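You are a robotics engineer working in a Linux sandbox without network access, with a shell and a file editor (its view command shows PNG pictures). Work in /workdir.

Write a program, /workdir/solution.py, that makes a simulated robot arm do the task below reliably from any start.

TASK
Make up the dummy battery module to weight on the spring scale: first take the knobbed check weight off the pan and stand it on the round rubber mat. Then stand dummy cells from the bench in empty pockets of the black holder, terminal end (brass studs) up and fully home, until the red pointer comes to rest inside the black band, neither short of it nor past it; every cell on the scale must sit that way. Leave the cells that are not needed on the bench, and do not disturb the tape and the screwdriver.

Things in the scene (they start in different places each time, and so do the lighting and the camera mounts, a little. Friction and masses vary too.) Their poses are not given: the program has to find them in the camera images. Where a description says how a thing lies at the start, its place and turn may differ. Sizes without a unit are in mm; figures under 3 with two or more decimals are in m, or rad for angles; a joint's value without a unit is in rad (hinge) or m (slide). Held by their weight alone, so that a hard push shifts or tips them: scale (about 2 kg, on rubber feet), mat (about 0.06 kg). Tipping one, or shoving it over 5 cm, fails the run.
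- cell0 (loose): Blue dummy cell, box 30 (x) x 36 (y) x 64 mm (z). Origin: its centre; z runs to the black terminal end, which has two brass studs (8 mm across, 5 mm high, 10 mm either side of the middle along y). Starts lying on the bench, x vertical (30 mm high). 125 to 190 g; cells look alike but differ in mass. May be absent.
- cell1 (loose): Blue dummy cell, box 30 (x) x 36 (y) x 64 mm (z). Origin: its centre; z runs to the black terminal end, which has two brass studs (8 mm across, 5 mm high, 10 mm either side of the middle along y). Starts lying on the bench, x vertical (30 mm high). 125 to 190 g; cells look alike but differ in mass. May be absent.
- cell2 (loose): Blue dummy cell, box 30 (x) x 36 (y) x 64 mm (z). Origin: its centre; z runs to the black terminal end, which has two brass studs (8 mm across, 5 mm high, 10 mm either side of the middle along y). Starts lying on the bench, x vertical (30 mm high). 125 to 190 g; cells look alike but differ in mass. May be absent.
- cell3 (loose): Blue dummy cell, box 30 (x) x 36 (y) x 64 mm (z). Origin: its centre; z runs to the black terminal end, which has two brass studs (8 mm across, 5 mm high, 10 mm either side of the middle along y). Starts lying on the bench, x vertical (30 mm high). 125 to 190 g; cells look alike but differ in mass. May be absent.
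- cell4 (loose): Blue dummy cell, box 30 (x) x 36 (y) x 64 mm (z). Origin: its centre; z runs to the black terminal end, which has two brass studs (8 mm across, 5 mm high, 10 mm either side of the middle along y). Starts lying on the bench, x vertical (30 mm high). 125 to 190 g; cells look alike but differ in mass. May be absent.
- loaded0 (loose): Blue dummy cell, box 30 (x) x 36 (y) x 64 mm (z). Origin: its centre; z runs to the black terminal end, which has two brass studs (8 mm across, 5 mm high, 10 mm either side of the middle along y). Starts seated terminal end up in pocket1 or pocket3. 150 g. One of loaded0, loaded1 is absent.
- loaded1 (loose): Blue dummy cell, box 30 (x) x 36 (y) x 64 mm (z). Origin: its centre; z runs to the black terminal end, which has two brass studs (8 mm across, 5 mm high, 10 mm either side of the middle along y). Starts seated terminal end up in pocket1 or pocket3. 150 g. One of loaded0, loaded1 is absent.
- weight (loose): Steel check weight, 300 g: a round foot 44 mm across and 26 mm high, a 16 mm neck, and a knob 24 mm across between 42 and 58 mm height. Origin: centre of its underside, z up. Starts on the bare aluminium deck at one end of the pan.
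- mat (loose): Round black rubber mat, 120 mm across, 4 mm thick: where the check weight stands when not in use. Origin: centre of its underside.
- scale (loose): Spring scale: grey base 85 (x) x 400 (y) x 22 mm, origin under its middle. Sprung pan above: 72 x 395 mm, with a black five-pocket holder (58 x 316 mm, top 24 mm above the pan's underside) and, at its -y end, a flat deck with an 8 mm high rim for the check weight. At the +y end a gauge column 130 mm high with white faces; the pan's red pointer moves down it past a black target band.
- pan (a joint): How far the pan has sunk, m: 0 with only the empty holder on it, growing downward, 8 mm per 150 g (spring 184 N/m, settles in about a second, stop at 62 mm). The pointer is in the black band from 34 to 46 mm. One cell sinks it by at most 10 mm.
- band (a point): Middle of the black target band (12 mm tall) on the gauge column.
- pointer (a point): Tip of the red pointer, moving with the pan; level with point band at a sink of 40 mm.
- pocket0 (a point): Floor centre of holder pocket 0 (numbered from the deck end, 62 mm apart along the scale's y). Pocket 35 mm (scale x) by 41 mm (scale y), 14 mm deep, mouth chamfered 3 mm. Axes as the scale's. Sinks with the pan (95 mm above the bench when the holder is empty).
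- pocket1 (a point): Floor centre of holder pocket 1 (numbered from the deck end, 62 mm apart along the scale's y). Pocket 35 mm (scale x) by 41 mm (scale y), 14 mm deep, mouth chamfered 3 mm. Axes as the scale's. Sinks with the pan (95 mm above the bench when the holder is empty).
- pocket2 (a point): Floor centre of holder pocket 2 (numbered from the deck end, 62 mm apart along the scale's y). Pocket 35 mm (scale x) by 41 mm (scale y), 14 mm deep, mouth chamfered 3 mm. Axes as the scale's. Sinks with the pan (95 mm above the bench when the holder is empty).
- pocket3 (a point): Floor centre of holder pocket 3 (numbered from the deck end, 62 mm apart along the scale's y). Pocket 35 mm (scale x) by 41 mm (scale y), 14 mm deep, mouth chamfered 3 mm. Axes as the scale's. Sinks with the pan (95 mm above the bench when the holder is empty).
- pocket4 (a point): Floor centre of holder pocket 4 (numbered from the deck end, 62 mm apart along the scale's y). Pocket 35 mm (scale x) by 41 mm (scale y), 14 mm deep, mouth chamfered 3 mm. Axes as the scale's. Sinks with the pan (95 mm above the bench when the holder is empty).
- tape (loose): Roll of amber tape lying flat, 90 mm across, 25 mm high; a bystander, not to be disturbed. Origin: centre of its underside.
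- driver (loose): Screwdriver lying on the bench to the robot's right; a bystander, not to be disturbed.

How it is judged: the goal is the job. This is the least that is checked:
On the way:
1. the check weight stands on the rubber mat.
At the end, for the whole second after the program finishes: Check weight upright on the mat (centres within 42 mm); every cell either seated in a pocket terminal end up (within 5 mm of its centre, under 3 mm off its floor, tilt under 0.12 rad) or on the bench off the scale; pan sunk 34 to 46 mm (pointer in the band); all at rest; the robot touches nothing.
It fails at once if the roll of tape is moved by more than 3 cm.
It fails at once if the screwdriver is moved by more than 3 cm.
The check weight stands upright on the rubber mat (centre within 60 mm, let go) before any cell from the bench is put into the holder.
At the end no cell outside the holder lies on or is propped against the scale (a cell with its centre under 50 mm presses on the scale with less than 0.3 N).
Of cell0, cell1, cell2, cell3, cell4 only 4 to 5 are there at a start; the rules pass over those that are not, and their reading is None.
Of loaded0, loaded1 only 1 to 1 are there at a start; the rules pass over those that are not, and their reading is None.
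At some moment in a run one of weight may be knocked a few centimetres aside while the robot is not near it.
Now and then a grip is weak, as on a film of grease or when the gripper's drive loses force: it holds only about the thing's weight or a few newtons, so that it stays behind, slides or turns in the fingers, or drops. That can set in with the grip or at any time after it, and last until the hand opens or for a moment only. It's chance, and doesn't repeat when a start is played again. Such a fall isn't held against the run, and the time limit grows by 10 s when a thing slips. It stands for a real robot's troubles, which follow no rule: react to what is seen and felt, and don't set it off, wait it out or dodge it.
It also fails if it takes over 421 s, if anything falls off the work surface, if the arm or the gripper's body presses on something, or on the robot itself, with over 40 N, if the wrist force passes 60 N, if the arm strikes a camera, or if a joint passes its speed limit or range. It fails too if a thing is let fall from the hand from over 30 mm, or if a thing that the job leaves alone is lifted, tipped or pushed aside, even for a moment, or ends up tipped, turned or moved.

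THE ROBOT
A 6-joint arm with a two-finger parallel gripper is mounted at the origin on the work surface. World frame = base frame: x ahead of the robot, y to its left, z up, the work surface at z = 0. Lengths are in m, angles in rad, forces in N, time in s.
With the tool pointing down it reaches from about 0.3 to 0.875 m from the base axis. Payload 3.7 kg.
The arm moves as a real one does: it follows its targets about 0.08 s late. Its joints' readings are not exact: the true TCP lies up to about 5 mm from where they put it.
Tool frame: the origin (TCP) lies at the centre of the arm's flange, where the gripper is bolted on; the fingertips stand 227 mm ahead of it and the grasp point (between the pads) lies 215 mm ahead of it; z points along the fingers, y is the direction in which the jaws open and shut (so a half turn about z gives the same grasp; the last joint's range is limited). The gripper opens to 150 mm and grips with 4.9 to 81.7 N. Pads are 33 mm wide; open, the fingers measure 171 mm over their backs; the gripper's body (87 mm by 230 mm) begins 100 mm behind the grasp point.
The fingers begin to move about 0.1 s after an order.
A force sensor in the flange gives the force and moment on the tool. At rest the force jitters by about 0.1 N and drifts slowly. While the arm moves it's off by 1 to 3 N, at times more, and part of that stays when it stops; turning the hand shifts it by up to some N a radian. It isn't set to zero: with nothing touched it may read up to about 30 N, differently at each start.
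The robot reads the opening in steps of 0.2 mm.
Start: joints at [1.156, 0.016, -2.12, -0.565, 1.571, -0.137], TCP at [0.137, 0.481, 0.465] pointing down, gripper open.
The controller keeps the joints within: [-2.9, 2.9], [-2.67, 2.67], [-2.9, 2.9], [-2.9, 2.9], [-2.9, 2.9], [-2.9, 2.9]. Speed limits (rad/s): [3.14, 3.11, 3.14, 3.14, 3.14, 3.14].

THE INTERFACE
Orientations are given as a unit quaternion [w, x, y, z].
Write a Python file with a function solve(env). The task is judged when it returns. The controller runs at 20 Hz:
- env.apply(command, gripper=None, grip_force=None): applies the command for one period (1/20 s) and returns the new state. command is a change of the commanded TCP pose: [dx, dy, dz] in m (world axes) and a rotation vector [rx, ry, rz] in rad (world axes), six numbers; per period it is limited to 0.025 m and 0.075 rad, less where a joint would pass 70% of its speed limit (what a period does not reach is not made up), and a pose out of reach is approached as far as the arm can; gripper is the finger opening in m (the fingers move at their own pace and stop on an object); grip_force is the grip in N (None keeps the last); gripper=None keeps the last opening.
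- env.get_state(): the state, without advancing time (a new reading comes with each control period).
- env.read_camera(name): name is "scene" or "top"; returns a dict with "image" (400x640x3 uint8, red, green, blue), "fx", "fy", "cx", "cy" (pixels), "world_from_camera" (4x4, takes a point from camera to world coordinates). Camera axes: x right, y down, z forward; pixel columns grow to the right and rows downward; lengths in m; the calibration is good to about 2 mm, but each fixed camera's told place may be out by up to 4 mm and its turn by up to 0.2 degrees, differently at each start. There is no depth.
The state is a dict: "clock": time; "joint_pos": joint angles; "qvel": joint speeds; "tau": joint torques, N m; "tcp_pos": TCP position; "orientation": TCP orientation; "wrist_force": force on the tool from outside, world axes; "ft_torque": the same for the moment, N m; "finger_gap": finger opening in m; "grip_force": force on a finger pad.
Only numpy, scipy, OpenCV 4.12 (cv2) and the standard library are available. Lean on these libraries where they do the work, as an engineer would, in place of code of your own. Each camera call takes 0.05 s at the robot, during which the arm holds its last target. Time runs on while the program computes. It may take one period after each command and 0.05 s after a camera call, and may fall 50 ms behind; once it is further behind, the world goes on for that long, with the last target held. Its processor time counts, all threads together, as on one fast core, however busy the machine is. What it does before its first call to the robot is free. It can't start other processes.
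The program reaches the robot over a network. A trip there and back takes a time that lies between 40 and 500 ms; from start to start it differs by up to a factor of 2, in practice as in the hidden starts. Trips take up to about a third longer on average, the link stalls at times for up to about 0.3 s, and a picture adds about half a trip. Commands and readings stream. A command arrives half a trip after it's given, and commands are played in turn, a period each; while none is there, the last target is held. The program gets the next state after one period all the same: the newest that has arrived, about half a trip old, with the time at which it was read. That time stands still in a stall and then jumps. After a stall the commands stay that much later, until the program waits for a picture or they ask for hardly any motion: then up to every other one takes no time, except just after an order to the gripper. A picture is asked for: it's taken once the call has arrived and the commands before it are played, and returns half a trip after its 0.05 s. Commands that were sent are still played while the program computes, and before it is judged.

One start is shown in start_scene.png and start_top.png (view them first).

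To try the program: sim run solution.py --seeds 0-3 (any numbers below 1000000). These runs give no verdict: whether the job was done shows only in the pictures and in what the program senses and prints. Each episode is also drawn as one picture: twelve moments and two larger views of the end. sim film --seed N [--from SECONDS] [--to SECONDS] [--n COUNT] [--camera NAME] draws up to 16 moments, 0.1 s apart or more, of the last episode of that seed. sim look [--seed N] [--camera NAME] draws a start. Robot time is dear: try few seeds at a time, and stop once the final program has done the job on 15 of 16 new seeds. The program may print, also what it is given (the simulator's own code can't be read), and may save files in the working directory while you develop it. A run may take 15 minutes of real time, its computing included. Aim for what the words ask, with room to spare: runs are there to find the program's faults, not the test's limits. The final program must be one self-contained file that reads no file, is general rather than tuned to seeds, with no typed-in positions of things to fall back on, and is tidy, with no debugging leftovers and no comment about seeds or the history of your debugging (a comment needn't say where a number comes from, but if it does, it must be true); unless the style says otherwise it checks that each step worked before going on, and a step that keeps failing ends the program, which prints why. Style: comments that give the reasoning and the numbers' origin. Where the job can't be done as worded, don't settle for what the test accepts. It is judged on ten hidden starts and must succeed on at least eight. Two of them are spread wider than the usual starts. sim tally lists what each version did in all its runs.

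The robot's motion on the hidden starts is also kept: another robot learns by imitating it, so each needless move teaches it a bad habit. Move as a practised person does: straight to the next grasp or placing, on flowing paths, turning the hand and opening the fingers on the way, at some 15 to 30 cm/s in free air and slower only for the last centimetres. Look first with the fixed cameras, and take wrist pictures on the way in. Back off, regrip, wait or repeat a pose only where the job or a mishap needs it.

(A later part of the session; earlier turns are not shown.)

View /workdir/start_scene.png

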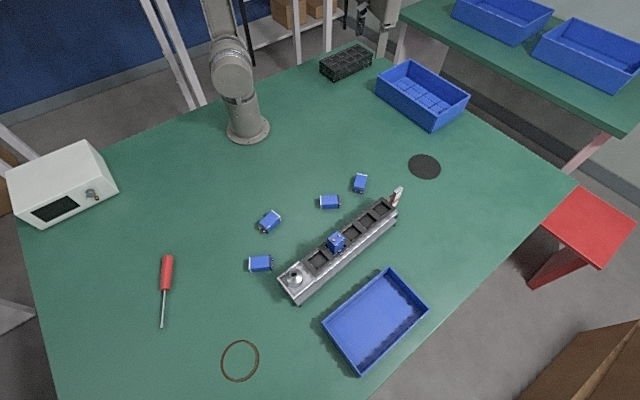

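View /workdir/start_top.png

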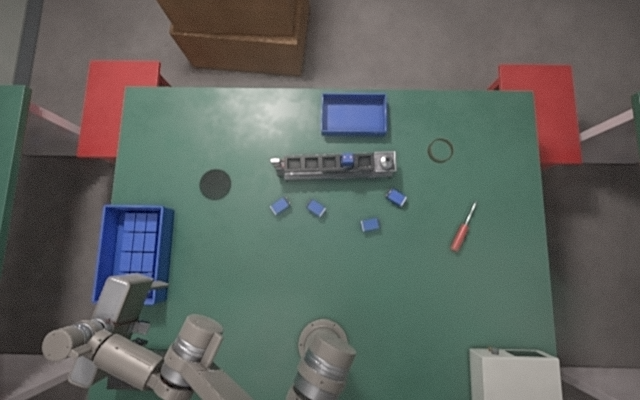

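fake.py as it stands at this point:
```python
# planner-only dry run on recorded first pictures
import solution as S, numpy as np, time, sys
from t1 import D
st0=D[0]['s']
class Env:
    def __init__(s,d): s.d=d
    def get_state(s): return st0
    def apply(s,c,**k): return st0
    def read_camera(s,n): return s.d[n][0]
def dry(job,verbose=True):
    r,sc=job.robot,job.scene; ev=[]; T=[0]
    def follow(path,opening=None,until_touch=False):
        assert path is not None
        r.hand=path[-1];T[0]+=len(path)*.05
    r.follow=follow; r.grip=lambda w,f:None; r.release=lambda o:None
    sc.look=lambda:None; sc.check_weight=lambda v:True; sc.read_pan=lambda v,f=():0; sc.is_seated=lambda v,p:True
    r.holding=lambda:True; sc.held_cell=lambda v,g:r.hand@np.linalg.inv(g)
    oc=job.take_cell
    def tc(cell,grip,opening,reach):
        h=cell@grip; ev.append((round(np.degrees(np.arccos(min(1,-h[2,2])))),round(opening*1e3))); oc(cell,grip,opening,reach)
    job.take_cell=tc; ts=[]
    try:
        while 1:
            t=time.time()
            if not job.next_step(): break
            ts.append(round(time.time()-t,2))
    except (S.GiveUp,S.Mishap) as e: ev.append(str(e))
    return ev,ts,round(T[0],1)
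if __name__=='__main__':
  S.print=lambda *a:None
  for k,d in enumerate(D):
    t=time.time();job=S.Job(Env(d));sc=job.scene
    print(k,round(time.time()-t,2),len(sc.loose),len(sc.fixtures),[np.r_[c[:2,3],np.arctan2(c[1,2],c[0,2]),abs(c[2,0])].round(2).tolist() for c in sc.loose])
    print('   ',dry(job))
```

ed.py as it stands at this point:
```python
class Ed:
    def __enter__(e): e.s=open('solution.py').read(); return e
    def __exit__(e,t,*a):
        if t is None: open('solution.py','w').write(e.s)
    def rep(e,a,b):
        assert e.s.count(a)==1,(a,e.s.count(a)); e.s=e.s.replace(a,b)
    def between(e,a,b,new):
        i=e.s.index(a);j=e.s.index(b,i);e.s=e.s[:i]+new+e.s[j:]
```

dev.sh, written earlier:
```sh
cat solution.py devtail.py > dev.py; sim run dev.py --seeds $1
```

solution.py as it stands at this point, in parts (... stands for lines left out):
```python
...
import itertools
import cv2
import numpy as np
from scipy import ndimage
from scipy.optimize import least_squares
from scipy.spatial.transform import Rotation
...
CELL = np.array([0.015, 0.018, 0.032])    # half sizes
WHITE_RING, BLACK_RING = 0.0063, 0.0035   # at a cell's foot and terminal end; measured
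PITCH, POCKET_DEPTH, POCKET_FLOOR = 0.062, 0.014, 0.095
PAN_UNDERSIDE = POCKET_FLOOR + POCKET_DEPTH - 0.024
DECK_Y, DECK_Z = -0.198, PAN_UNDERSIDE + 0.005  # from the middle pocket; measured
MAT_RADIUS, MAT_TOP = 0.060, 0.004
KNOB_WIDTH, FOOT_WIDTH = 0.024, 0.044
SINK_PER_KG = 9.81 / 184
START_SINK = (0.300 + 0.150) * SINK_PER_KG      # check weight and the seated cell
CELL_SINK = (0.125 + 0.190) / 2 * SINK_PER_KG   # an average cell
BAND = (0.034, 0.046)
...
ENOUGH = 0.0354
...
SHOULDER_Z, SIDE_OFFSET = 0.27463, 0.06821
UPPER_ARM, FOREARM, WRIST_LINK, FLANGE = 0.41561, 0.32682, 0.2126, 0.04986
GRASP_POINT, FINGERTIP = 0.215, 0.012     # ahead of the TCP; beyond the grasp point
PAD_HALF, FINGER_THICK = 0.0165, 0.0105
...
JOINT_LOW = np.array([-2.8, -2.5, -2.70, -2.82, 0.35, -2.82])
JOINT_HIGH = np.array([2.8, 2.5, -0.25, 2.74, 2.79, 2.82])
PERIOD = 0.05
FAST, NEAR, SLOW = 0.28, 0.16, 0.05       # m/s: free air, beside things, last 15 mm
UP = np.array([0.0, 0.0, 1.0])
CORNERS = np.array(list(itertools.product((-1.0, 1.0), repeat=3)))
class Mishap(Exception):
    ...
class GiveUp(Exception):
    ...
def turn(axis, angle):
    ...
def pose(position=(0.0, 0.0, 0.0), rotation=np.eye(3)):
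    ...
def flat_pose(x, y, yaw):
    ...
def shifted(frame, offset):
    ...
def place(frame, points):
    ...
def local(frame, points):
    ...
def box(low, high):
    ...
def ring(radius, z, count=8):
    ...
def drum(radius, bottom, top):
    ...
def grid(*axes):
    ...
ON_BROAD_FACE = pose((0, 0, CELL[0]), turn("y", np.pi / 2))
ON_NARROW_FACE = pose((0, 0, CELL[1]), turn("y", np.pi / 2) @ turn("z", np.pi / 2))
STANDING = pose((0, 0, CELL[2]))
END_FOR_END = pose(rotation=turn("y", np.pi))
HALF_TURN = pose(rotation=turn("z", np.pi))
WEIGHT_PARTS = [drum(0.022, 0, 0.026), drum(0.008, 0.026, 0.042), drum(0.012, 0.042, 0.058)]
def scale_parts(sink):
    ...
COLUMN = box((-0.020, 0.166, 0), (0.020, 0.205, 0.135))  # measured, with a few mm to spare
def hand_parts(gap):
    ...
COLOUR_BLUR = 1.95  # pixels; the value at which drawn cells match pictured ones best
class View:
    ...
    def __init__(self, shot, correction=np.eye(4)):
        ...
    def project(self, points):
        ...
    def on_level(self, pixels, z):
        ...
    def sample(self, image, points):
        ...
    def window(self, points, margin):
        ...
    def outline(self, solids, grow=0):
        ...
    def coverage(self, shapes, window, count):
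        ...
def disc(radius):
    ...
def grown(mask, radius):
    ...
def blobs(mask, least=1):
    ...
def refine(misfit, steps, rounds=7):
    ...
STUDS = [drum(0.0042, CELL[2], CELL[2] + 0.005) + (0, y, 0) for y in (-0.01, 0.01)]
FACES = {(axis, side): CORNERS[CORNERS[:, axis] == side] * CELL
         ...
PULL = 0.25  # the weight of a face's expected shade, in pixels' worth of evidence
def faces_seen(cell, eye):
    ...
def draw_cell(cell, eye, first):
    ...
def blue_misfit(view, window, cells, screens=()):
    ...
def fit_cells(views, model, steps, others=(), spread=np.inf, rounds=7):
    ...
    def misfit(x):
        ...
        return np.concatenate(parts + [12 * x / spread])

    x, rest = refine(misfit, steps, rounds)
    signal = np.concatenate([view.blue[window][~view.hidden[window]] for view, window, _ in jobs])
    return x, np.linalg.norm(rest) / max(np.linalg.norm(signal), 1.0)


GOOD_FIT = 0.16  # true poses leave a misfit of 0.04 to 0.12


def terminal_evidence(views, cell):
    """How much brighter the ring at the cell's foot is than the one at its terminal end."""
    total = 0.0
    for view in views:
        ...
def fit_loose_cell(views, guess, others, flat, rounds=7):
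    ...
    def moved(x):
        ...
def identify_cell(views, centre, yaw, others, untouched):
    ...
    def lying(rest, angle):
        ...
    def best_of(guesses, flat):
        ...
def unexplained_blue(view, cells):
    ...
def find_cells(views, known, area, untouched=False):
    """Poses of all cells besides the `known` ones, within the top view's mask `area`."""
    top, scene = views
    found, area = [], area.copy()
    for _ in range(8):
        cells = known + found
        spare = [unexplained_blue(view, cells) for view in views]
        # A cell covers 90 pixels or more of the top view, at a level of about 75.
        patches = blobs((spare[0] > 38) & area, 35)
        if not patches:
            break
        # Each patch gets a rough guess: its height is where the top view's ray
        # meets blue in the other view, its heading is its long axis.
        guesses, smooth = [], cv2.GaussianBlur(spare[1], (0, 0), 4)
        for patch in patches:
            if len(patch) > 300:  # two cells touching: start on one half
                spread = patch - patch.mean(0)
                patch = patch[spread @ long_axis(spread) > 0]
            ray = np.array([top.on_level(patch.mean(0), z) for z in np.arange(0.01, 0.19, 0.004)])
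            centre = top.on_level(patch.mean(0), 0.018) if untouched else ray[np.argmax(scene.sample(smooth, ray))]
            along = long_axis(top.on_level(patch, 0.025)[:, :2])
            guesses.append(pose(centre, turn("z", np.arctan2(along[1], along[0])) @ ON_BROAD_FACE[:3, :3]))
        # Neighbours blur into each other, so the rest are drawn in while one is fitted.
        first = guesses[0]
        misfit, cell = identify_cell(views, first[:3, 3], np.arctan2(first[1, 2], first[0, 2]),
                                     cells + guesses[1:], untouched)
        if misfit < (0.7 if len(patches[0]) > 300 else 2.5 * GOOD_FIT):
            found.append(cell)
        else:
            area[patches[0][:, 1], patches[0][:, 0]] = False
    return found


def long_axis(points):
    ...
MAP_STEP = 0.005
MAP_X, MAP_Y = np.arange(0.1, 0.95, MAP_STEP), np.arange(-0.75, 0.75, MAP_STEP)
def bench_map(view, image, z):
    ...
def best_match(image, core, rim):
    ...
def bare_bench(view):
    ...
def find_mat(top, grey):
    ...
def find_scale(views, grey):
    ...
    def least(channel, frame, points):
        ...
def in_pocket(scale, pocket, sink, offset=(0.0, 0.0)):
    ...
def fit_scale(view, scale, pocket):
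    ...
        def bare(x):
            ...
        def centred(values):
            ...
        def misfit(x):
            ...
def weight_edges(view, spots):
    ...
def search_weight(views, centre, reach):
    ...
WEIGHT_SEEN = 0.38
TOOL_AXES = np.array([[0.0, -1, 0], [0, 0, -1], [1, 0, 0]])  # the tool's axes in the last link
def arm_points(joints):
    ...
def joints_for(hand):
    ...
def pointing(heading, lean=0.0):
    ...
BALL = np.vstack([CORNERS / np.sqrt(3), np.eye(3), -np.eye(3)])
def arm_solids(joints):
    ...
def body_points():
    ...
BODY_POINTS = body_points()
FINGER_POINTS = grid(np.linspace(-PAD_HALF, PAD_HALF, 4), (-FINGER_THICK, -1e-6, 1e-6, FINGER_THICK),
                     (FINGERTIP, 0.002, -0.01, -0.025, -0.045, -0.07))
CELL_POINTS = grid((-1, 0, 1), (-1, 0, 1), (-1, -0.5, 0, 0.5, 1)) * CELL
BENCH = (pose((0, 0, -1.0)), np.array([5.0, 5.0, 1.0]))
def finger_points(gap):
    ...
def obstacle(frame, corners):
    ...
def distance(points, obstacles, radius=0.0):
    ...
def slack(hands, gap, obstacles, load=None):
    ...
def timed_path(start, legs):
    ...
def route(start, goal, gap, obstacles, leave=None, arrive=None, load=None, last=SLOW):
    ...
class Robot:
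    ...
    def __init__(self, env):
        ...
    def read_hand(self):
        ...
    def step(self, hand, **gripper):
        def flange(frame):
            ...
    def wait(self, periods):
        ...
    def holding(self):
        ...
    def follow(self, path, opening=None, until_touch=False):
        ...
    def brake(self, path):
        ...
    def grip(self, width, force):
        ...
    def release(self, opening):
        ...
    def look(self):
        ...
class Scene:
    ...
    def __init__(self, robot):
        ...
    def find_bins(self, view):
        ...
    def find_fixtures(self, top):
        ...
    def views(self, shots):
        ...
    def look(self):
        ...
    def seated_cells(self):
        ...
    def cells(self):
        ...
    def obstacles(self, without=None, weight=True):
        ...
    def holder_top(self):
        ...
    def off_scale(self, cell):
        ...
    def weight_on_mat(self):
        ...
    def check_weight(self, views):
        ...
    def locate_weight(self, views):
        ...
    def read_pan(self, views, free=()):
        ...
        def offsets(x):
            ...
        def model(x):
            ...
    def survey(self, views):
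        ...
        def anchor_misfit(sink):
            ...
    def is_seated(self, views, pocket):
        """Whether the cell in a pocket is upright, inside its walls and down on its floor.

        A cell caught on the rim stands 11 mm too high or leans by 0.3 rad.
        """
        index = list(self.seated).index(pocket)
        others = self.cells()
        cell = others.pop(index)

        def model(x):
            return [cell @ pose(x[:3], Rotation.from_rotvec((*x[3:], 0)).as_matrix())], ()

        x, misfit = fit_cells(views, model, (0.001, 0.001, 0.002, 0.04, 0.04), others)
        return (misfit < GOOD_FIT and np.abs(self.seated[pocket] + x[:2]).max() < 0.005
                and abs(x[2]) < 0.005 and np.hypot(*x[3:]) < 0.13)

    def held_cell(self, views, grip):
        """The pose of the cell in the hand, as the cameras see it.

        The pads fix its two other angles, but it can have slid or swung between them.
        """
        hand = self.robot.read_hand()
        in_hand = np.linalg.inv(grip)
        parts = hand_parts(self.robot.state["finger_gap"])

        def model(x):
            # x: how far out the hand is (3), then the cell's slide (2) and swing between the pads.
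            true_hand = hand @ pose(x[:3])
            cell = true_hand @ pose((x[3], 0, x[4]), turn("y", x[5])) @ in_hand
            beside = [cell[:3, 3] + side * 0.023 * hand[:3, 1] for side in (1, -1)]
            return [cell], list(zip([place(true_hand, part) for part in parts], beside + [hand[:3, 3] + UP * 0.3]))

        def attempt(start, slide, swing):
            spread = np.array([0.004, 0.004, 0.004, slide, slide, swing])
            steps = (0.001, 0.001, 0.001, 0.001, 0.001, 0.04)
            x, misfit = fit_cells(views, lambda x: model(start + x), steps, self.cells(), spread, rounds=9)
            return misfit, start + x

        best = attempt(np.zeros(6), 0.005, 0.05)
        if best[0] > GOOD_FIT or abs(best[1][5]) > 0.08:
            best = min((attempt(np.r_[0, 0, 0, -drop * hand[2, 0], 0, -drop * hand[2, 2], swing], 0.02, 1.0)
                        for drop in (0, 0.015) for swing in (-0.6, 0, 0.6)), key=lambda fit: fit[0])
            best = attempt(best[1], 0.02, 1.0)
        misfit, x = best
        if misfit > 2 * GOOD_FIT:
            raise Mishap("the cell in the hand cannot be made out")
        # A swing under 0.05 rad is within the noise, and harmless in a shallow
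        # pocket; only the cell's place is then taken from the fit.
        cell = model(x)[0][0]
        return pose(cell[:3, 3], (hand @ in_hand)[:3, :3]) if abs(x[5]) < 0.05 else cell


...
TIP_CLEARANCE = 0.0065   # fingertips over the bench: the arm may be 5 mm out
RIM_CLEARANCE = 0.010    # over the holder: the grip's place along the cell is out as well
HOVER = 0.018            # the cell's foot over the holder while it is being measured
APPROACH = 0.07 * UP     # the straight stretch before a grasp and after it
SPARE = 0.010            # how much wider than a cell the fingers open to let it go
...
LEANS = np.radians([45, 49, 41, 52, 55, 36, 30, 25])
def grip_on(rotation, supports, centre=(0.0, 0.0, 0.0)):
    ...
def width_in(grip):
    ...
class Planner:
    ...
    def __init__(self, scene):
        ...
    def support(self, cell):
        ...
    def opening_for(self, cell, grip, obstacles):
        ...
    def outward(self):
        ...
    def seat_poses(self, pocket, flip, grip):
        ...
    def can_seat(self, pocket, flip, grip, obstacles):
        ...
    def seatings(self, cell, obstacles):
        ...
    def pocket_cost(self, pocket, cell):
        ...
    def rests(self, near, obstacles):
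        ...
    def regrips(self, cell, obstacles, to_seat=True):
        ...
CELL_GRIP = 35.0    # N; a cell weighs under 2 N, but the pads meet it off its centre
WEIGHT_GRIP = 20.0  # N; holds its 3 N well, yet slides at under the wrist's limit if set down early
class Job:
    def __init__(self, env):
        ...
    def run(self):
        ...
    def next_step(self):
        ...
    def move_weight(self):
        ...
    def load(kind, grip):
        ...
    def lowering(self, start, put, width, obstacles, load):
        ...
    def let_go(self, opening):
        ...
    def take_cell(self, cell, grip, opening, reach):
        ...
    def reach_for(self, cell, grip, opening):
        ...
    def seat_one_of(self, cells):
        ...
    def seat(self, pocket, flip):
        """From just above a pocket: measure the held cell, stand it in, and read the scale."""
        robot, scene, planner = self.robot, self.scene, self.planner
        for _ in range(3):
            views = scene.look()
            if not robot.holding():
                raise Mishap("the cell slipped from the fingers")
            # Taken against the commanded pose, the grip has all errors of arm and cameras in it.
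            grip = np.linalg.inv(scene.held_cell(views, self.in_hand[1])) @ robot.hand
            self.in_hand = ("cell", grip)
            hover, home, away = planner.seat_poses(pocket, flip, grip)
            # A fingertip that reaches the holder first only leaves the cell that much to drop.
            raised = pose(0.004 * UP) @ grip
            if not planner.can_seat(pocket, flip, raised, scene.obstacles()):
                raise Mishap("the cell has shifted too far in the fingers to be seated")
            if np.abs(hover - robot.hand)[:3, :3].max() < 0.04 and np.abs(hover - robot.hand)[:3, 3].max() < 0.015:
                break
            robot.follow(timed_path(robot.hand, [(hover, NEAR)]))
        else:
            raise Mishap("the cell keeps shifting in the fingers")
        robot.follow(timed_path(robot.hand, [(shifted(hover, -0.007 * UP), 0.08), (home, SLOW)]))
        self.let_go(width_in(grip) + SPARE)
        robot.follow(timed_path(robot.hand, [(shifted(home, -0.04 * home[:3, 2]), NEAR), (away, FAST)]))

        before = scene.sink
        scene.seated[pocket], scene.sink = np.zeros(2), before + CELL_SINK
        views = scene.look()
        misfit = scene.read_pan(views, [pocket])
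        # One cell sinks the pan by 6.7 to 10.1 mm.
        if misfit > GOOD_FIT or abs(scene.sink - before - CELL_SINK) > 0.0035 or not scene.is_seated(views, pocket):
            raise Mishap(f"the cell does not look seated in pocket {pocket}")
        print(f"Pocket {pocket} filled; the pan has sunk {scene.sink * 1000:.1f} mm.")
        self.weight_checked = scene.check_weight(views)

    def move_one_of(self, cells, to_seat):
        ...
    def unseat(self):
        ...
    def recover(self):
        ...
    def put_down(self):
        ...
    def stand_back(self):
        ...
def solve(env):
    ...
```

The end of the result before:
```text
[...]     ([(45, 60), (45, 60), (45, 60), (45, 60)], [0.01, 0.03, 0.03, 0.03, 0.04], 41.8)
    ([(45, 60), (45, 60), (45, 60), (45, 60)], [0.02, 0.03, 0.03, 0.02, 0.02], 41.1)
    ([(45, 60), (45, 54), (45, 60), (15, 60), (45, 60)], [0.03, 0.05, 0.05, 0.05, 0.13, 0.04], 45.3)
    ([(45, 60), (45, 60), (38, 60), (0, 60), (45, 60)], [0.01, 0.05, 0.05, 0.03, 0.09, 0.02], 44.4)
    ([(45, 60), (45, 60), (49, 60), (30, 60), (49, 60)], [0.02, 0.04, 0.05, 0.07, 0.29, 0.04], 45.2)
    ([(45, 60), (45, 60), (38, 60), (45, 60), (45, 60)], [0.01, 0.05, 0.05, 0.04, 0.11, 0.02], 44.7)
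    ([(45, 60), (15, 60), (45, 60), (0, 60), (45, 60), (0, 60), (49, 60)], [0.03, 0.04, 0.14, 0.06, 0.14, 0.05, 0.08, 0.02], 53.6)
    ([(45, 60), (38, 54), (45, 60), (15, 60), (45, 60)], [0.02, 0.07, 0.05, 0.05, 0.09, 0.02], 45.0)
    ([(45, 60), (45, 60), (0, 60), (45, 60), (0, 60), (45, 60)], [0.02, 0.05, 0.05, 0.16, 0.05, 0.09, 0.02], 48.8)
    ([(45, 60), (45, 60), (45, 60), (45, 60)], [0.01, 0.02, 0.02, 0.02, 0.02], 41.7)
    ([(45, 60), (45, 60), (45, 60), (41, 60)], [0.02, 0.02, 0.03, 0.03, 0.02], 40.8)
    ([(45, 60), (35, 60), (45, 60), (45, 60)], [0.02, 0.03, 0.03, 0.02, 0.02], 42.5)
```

```bash
cd /workdir; cat > t11.py <<'E'
from fake import *
from solution import *
import functools
S.print=lambda *a:None
for k,d in enumerate(D):
    job=Job(Env(d));sc=job.scene;pl=job.planner;sc.weight=pose(sc.mat);cells=list(sc.loose);n=[0]
    @functools.cache
    def best(left,filled):
        if len(filled)==5: return 0
        b=0
        for i in left:
            sc.loose=[cells[j] for j in left];sc.seated={p:np.zeros(2) for p in filled};sc.sink=.008+CELL_SINK*(len(filled)-1)
            ps={s[2] for s in pl.seatings(cells[i],sc.obstacles(without=cells[i]))}
            for p in ps:
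                b=max(b,1+best(left-{i},filled|{p}))
                if b==5-len(filled): return b
        return b
    t=time.time();b=best(frozenset(range(len(cells))),frozenset([sc.anchor]))
    info=[]
    for c in cells:
        row=''
        for s in (.008,.0164,.025,.033):
            sc.loose=cells;sc.seated={sc.anchor:np.zeros(2)};sc.sink=s
            row+='ny'[next(pl.seatings(c,sc.obstacles(without=c)),None) is not None]
        l=local(sc.scale,c[:3,3]);info.append((round(l[0]*1e3),round(l[1]*1e3),round(np.degrees(np.arctan2(*(sc.scale[:3,:3].T@c[:3,2])[[1,0]]))),row))
    print(k,b,round(time.time()-t,1),sc.anchor,round(sc.scale[0,3],2),info)
E
OMP_NUM_THREADS=1 python3 t11.py
```

```text
0 4 0.3 3 0.66 [(-152, -153, -41, 'nnny'), (-226, 235, -60, 'yyyy'), (-163, -263, 89, 'yyyy'), (-224, -14, 94, 'yyyy'), (-267, 95, -28, 'yyyy')]
1 4 0.2 1 0.65 [(-151, 284, 73, 'yyyy'), (-141, -180, -69, 'nnyy'), (-181, 19, 89, 'yyyy'), (-212, -251, -59, 'yyyy')]
2 3 2.7 1 0.65 [(-124, -105, 65, 'nnnn'), (-160, 161, 51, 'nnnn'), (-167, -218, -75, 'yyyy'), (-236, 123, -58, 'yyyy'), (-262, -341, -74, 'yyyy')]
3 3 0.9 3 0.65 [(-186, 179, -55, 'nnyy'), (-131, -246, 73, 'nnyy'), (-226, -61, -71, 'yyyy'), (-226, -308, -76, 'yyyy')]
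4 3 2.0 3 0.61 [(-106, -30, 55, 'nnnn'), (-141, -219, -56, 'nyyy'), (-117, 294, 56, 'yyyy'), (-174, 153, -74, 'nnnn'), (-217, -109, -64, 'yyyy')]
5 3 0.8 3 0.65 [(-113, -96, -65, 'nnnn'), (-138, 42, 95, 'nnyy'), (-198, 302, 65, 'yyyy'), (-212, 130, -59, 'yyyy')]
6 1 0.6 1 0.62 [(-101, -111, 84, 'nnnn'), (-147, -2, -65, 'nnnn'), (-125, -383, 90, 'yyyy'), (-151, -176, -41, 'nnyy'), (-164, 168, -70, 'nnyy')]
7 3 1.6 1 0.63 [(-138, 85, 68, 'nnnn'), (-182, -273, 61, 'nyyy'), (-180, 189, -72, 'nnny'), (-208, -30, -73, 'yyyy'), (-227, -195, -96, 'yyyy')]
8 2 1.2 1 0.64 [(-144, 74, -72, 'nnnn'), (-163, 209, -61, 'nnnn'), (-151, -73, 80, 'nnyy'), (-154, -239, -61, 'yyyy'), (-151, -372, 58, 'yyyy')]
9 4 0.2 3 0.67 [(-197, 95, 73, 'yyyy'), (-165, -283, -61, 'yyyy'), (-184, -160, -83, 'yyyy'), (-212, -20, -66, 'yyyy')]
10 4 0.2 3 0.66 [(-191, -268, -72, 'yyyy'), (-161, 33, -81, 'nnyy'), (-148, 269, 86, 'yyyy'), (-249, -76, -61, 'yyyy'), (-299, -205, 66, 'yyyy')]
11 4 0.5 1 0.66 [(-144, -95, -77, 'nyyy'), (-152, -353, 64, 'yyyy'), (-240, 224, 61, 'yyyy'), (-237, -226, -49, 'yyyy')]
```

```bash
cd /workdir; python3 - <<'E'
from ed import Ed
with Ed() as e:
    e.rep("GOOD_FIT = 0.16  # true poses leave a misfit of 0.04 to 0.12","""GOOD_FIT = 0.14  # cells in the open leave a misfit of 0.04 to 0.10 at their true poses
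FAIR_FIT = 0.28  # more is left beside the red pointer, the fingers or a misplaced neighbour""")
    e.rep("else 2.5 * GOOD_FIT","else 0.4")
    e.rep("return (misfit < GOOD_FIT and np.abs","return (misfit < FAIR_FIT and np.abs")
    e.rep("misfit > 2 * GOOD_FIT","misfit > FAIR_FIT")
    e.rep("if misfit > GOOD_FIT or abs(scene.sink","if misfit > FAIR_FIT or abs(scene.sink")
s=open('devtail.py').read()
s+='''
_fc=fit_cells; _last=[]
def fit_cells(*a,**k):
    x,m=_fc(*a,**k); _last.append((x,m)); return x,m
def _wrap(cls,name,show):
    f=getattr(cls,name)
    def g(self,*a,**k):
        del _last[:]
        out=f(self,*a,**k); print('    ',name,show(self,out,*a)); return out
    setattr(cls,name,g)
_r=lambda v:np.round(np.asarray(v)*1e3,1).tolist()
_wrap(Scene,'held_cell',lambda s,o,v,g:(round(s.robot.state['clock'],1),len(_last),_r(_last[-1][0]),round(_last[-1][1],3),'corr',_r((o[:3,3]-(s.robot.hand@np.linalg.inv(g))[:3,3]))))
_wrap(Scene,'read_pan',lambda s,o,*a:(_r(s.sink),_r(_last[-1][0][1:]),round(o,3)))
_wrap(Scene,'is_seated',lambda s,o,*a:(o,_r(_last[-1][0]),round(_last[-1][1],3)))
_wrap(Scene,'check_weight',lambda s,o,*a:(o,_r(s.weight[:2,3]-s.mat[:2])))
'''
open('devtail.py','w').write(s)
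E
sh dev.sh 1-3
```

```text
seed 1: ran (65.11 s, 1.93 s of it while the program computed)
  peaks (forces smoothed over 0.04 s; joint_speed as a share of its limit): {'wrist_N': 6.8, 'joint_speed': 0.48}
  printed:
         check_weight (True, [3.0, -2.0])
         read_pan (8.4, [-0.2, 0.2], np.float64(0.08))
         held_cell (22.5, 1, [-0.6, -0.0, 0.7, 0.6, 0.5, 2.8], np.float64(0.099), 'corr', [1.3, 0.3, 0.1])
         read_pan (15.9, [-0.2, 0.3, 0.3, 0.4], np.float64(0.092))
         is_seated (np.True_, [-0.1, 0.6, -0.5, 16.0, -1.8], np.float64(0.076))
    Pocket 1 filled; the pan has sunk 15.9 mm.
         check_weight (True, [2.0, -2.0])
         held_cell (35.5, 1, [1.2, -0.3, 1.3, 0.8, -2.2, 19.4], np.float64(0.116), 'corr', [1.3, 0.6, 3.2])
         read_pan (24.8, [-0.1, 0.1, -0.3, -0.4], np.float64(0.087))
         is_seated (np.True_, [-0.2, 0.3, -0.5, 0.6, 1.6], np.float64(0.098))
    Pocket 0 filled; the pan has sunk 24.8 mm.
         check_weight (True, [-19.0, -27.0])
         check_weight (True, [1.0, -3.0])
         read_pan (24.9, [-0.1, 0.2], np.float64(0.09))
         held_cell (58.6, 1, [2.1, -0.0, -0.9, 0.7, -0.6, 10.3], np.float64(0.118), 'corr', [1.5, 0.4, 4.0])
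         read_pan (34.0, [-0.1, 0.4, -0.3, -0.0], np.float64(0.099))
         is_seated (np.True_, [0.1, 0.1, 0.9, 23.6, 4.0], np.float64(0.148))
    Pocket 4 filled; the pan has sunk 34.0 mm.
         check_weight (True, [1.0, 4.0])
    Stopped: none of the cells left on the bench can be grasped.
    runs/r002_30679.pkl
seed 2: ran (56.87 s, 1.32 s of it while the program computed)
  peaks (forces smoothed over 0.04 s; joint_speed as a share of its limit): {'wrist_N': 6.09, 'joint_speed': 0.48}
  printed:
         check_weight (True, [2.0, -2.0])
         read_pan (8.4, [-0.0, -0.0], np.float64(0.064))
         held_cell (20.3, 1, [3.5, 1.4, 1.4, -0.9, 3.6, 10.7], np.float64(0.092), 'corr', [5.6, -1.9, -0.7])
         read_pan (18.2, [-0.2, -0.0, 0.0, 1.6], np.float64(0.074))
         is_seated (np.True_, [0.2, -0.4, 1.0, -14.8, -6.7], np.float64(0.085))
    Pocket 2 filled; the pan has sunk 18.2 mm.
         check_weight (True, [3.0, -1.0])
         held_cell (32.0, 1, [4.7, 0.9, 1.2, -2.2, 2.1, 2.7], np.float64(0.119), 'corr', [4.4, -1.2, 0.7])
         read_pan (25.8, [-0.1, -0.0, -0.0, -0.5], np.float64(0.07))
         is_seated (np.True_, [0.2, 0.2, 1.1, 12.4, 5.2], np.float64(0.081))
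    Pocket 0 filled; the pan has sunk 25.8 mm.
         check_weight (True, [3.0, -1.0])
         held_cell (43.7, 1, [2.0, 0.8, 2.1, 1.9, 2.2, 13.3], np.float64(0.098), 'corr', [6.2, -1.4, 0.7])
         read_pan (35.9, [-0.1, 0.3, 0.6, 0.4], np.float64(0.071))
         is_seated (np.True_, [0.6, 0.1, 0.5, -0.7, -17.0], np.float64(0.09))
    Pocket 3 filled; the pan has sunk 35.9 mm.
         check_weight (True, [30.0, -19.0])
         check_weight (True, [0.0, -2.0])
         read_pan (35.9, [-0.1, 0.3], np.float64(0.069))
    Done: the check weight is on the mat, and 4 cells sink the pan 35.9 mm (band: 34 to 46 mm).
    runs/r001_31646.pkl
seed 3: ran (72.05 s, 1.83 s of it while the program computed)
  peaks (forces smoothed over 0.04 s; joint_speed as a share of its limit): {'wrist_N': 35.08, 'joint_speed': 0.48}
  printed:
         check_weight (True, [3.0, -5.0])
         read_pan (9.0, [-0.2, -0.0], np.float64(0.057))
         held_cell (22.9, 1, [5.0, 3.5, -0.3, -5.1, 3.8, -4.4], np.float64(0.104), 'corr', [2.8, -3.3, -1.8])
         read_pan (16.3, [-0.2, 0.1, 0.0, -1.3], np.float64(0.062))
         is_seated (np.True_, [-0.4, 0.5, -1.3, -4.5, -4.7], np.float64(0.072))
    Pocket 0 filled; the pan has sunk 16.3 mm.
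         check_weight (True, [4.0, -6.0])
         held_cell (35.1, 1, [0.7, 2.5, 1.2, -3.4, 3.4, 0.7], np.float64(0.116), 'corr', [1.7, -2.3, -4.3])
         read_pan (24.4, [-0.3, 0.2, 0.8, -2.0], np.float64(0.084))
         is_seated (np.True_, [0.0, 0.8, -0.6, 17.3, -11.1], np.float64(0.099))
    Pocket 4 filled; the pan has sunk 24.4 mm.
         check_weight (True, [-26.0, -6.0])
         held_cell (48.0, 1, [0.8, 3.2, 0.2, -2.1, 4.0, 0.3], np.float64(0.085), 'corr', [2.5, -3.0, -3.0])
         read_pan (32.5, [-0.4, 0.6, 0.4, -0.2], np.float64(0.078))
         is_seated (np.True_, [0.2, 0.3, -0.5, -25.8, -30.7], np.float64(0.069))
    Pocket 2 filled; the pan has sunk 32.5 mm.
         check_weight (True, [-27.0, -4.0])
    Moving a cell to a clearer place on the bench.
         held_cell (66.0, 1, [3.4, 2.5, -1.2, -0.7, 3.3, 9.4], np.float64(0.086), 'corr', [4.0, -2.3, 1.4])
         read_pan (40.8, [-0.4, 0.7, 1.3, -0.9], np.float64(0.074))
         is_seated (np.True_, [0.1, 0.8, 0.9, 27.6, -14.9], np.float64(0.089))
    Pocket 3 filled; the pan has sunk 40.8 mm.
         check_weight (True, [-27.0, -5.0])
    Done: the check weight is on the mat, and 5 cells sink the pan 40.8 mm (band: 34 to 46 mm).
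    runs/r003_32972.pkl
seed 1 drawn, picture: /workdir/pics/film_17_1.png
seed 2 drawn, picture: /workdir/pics/film_17_2.png
seed 3 drawn, picture: /workdir/pics/film_17_3.png
3 run
```

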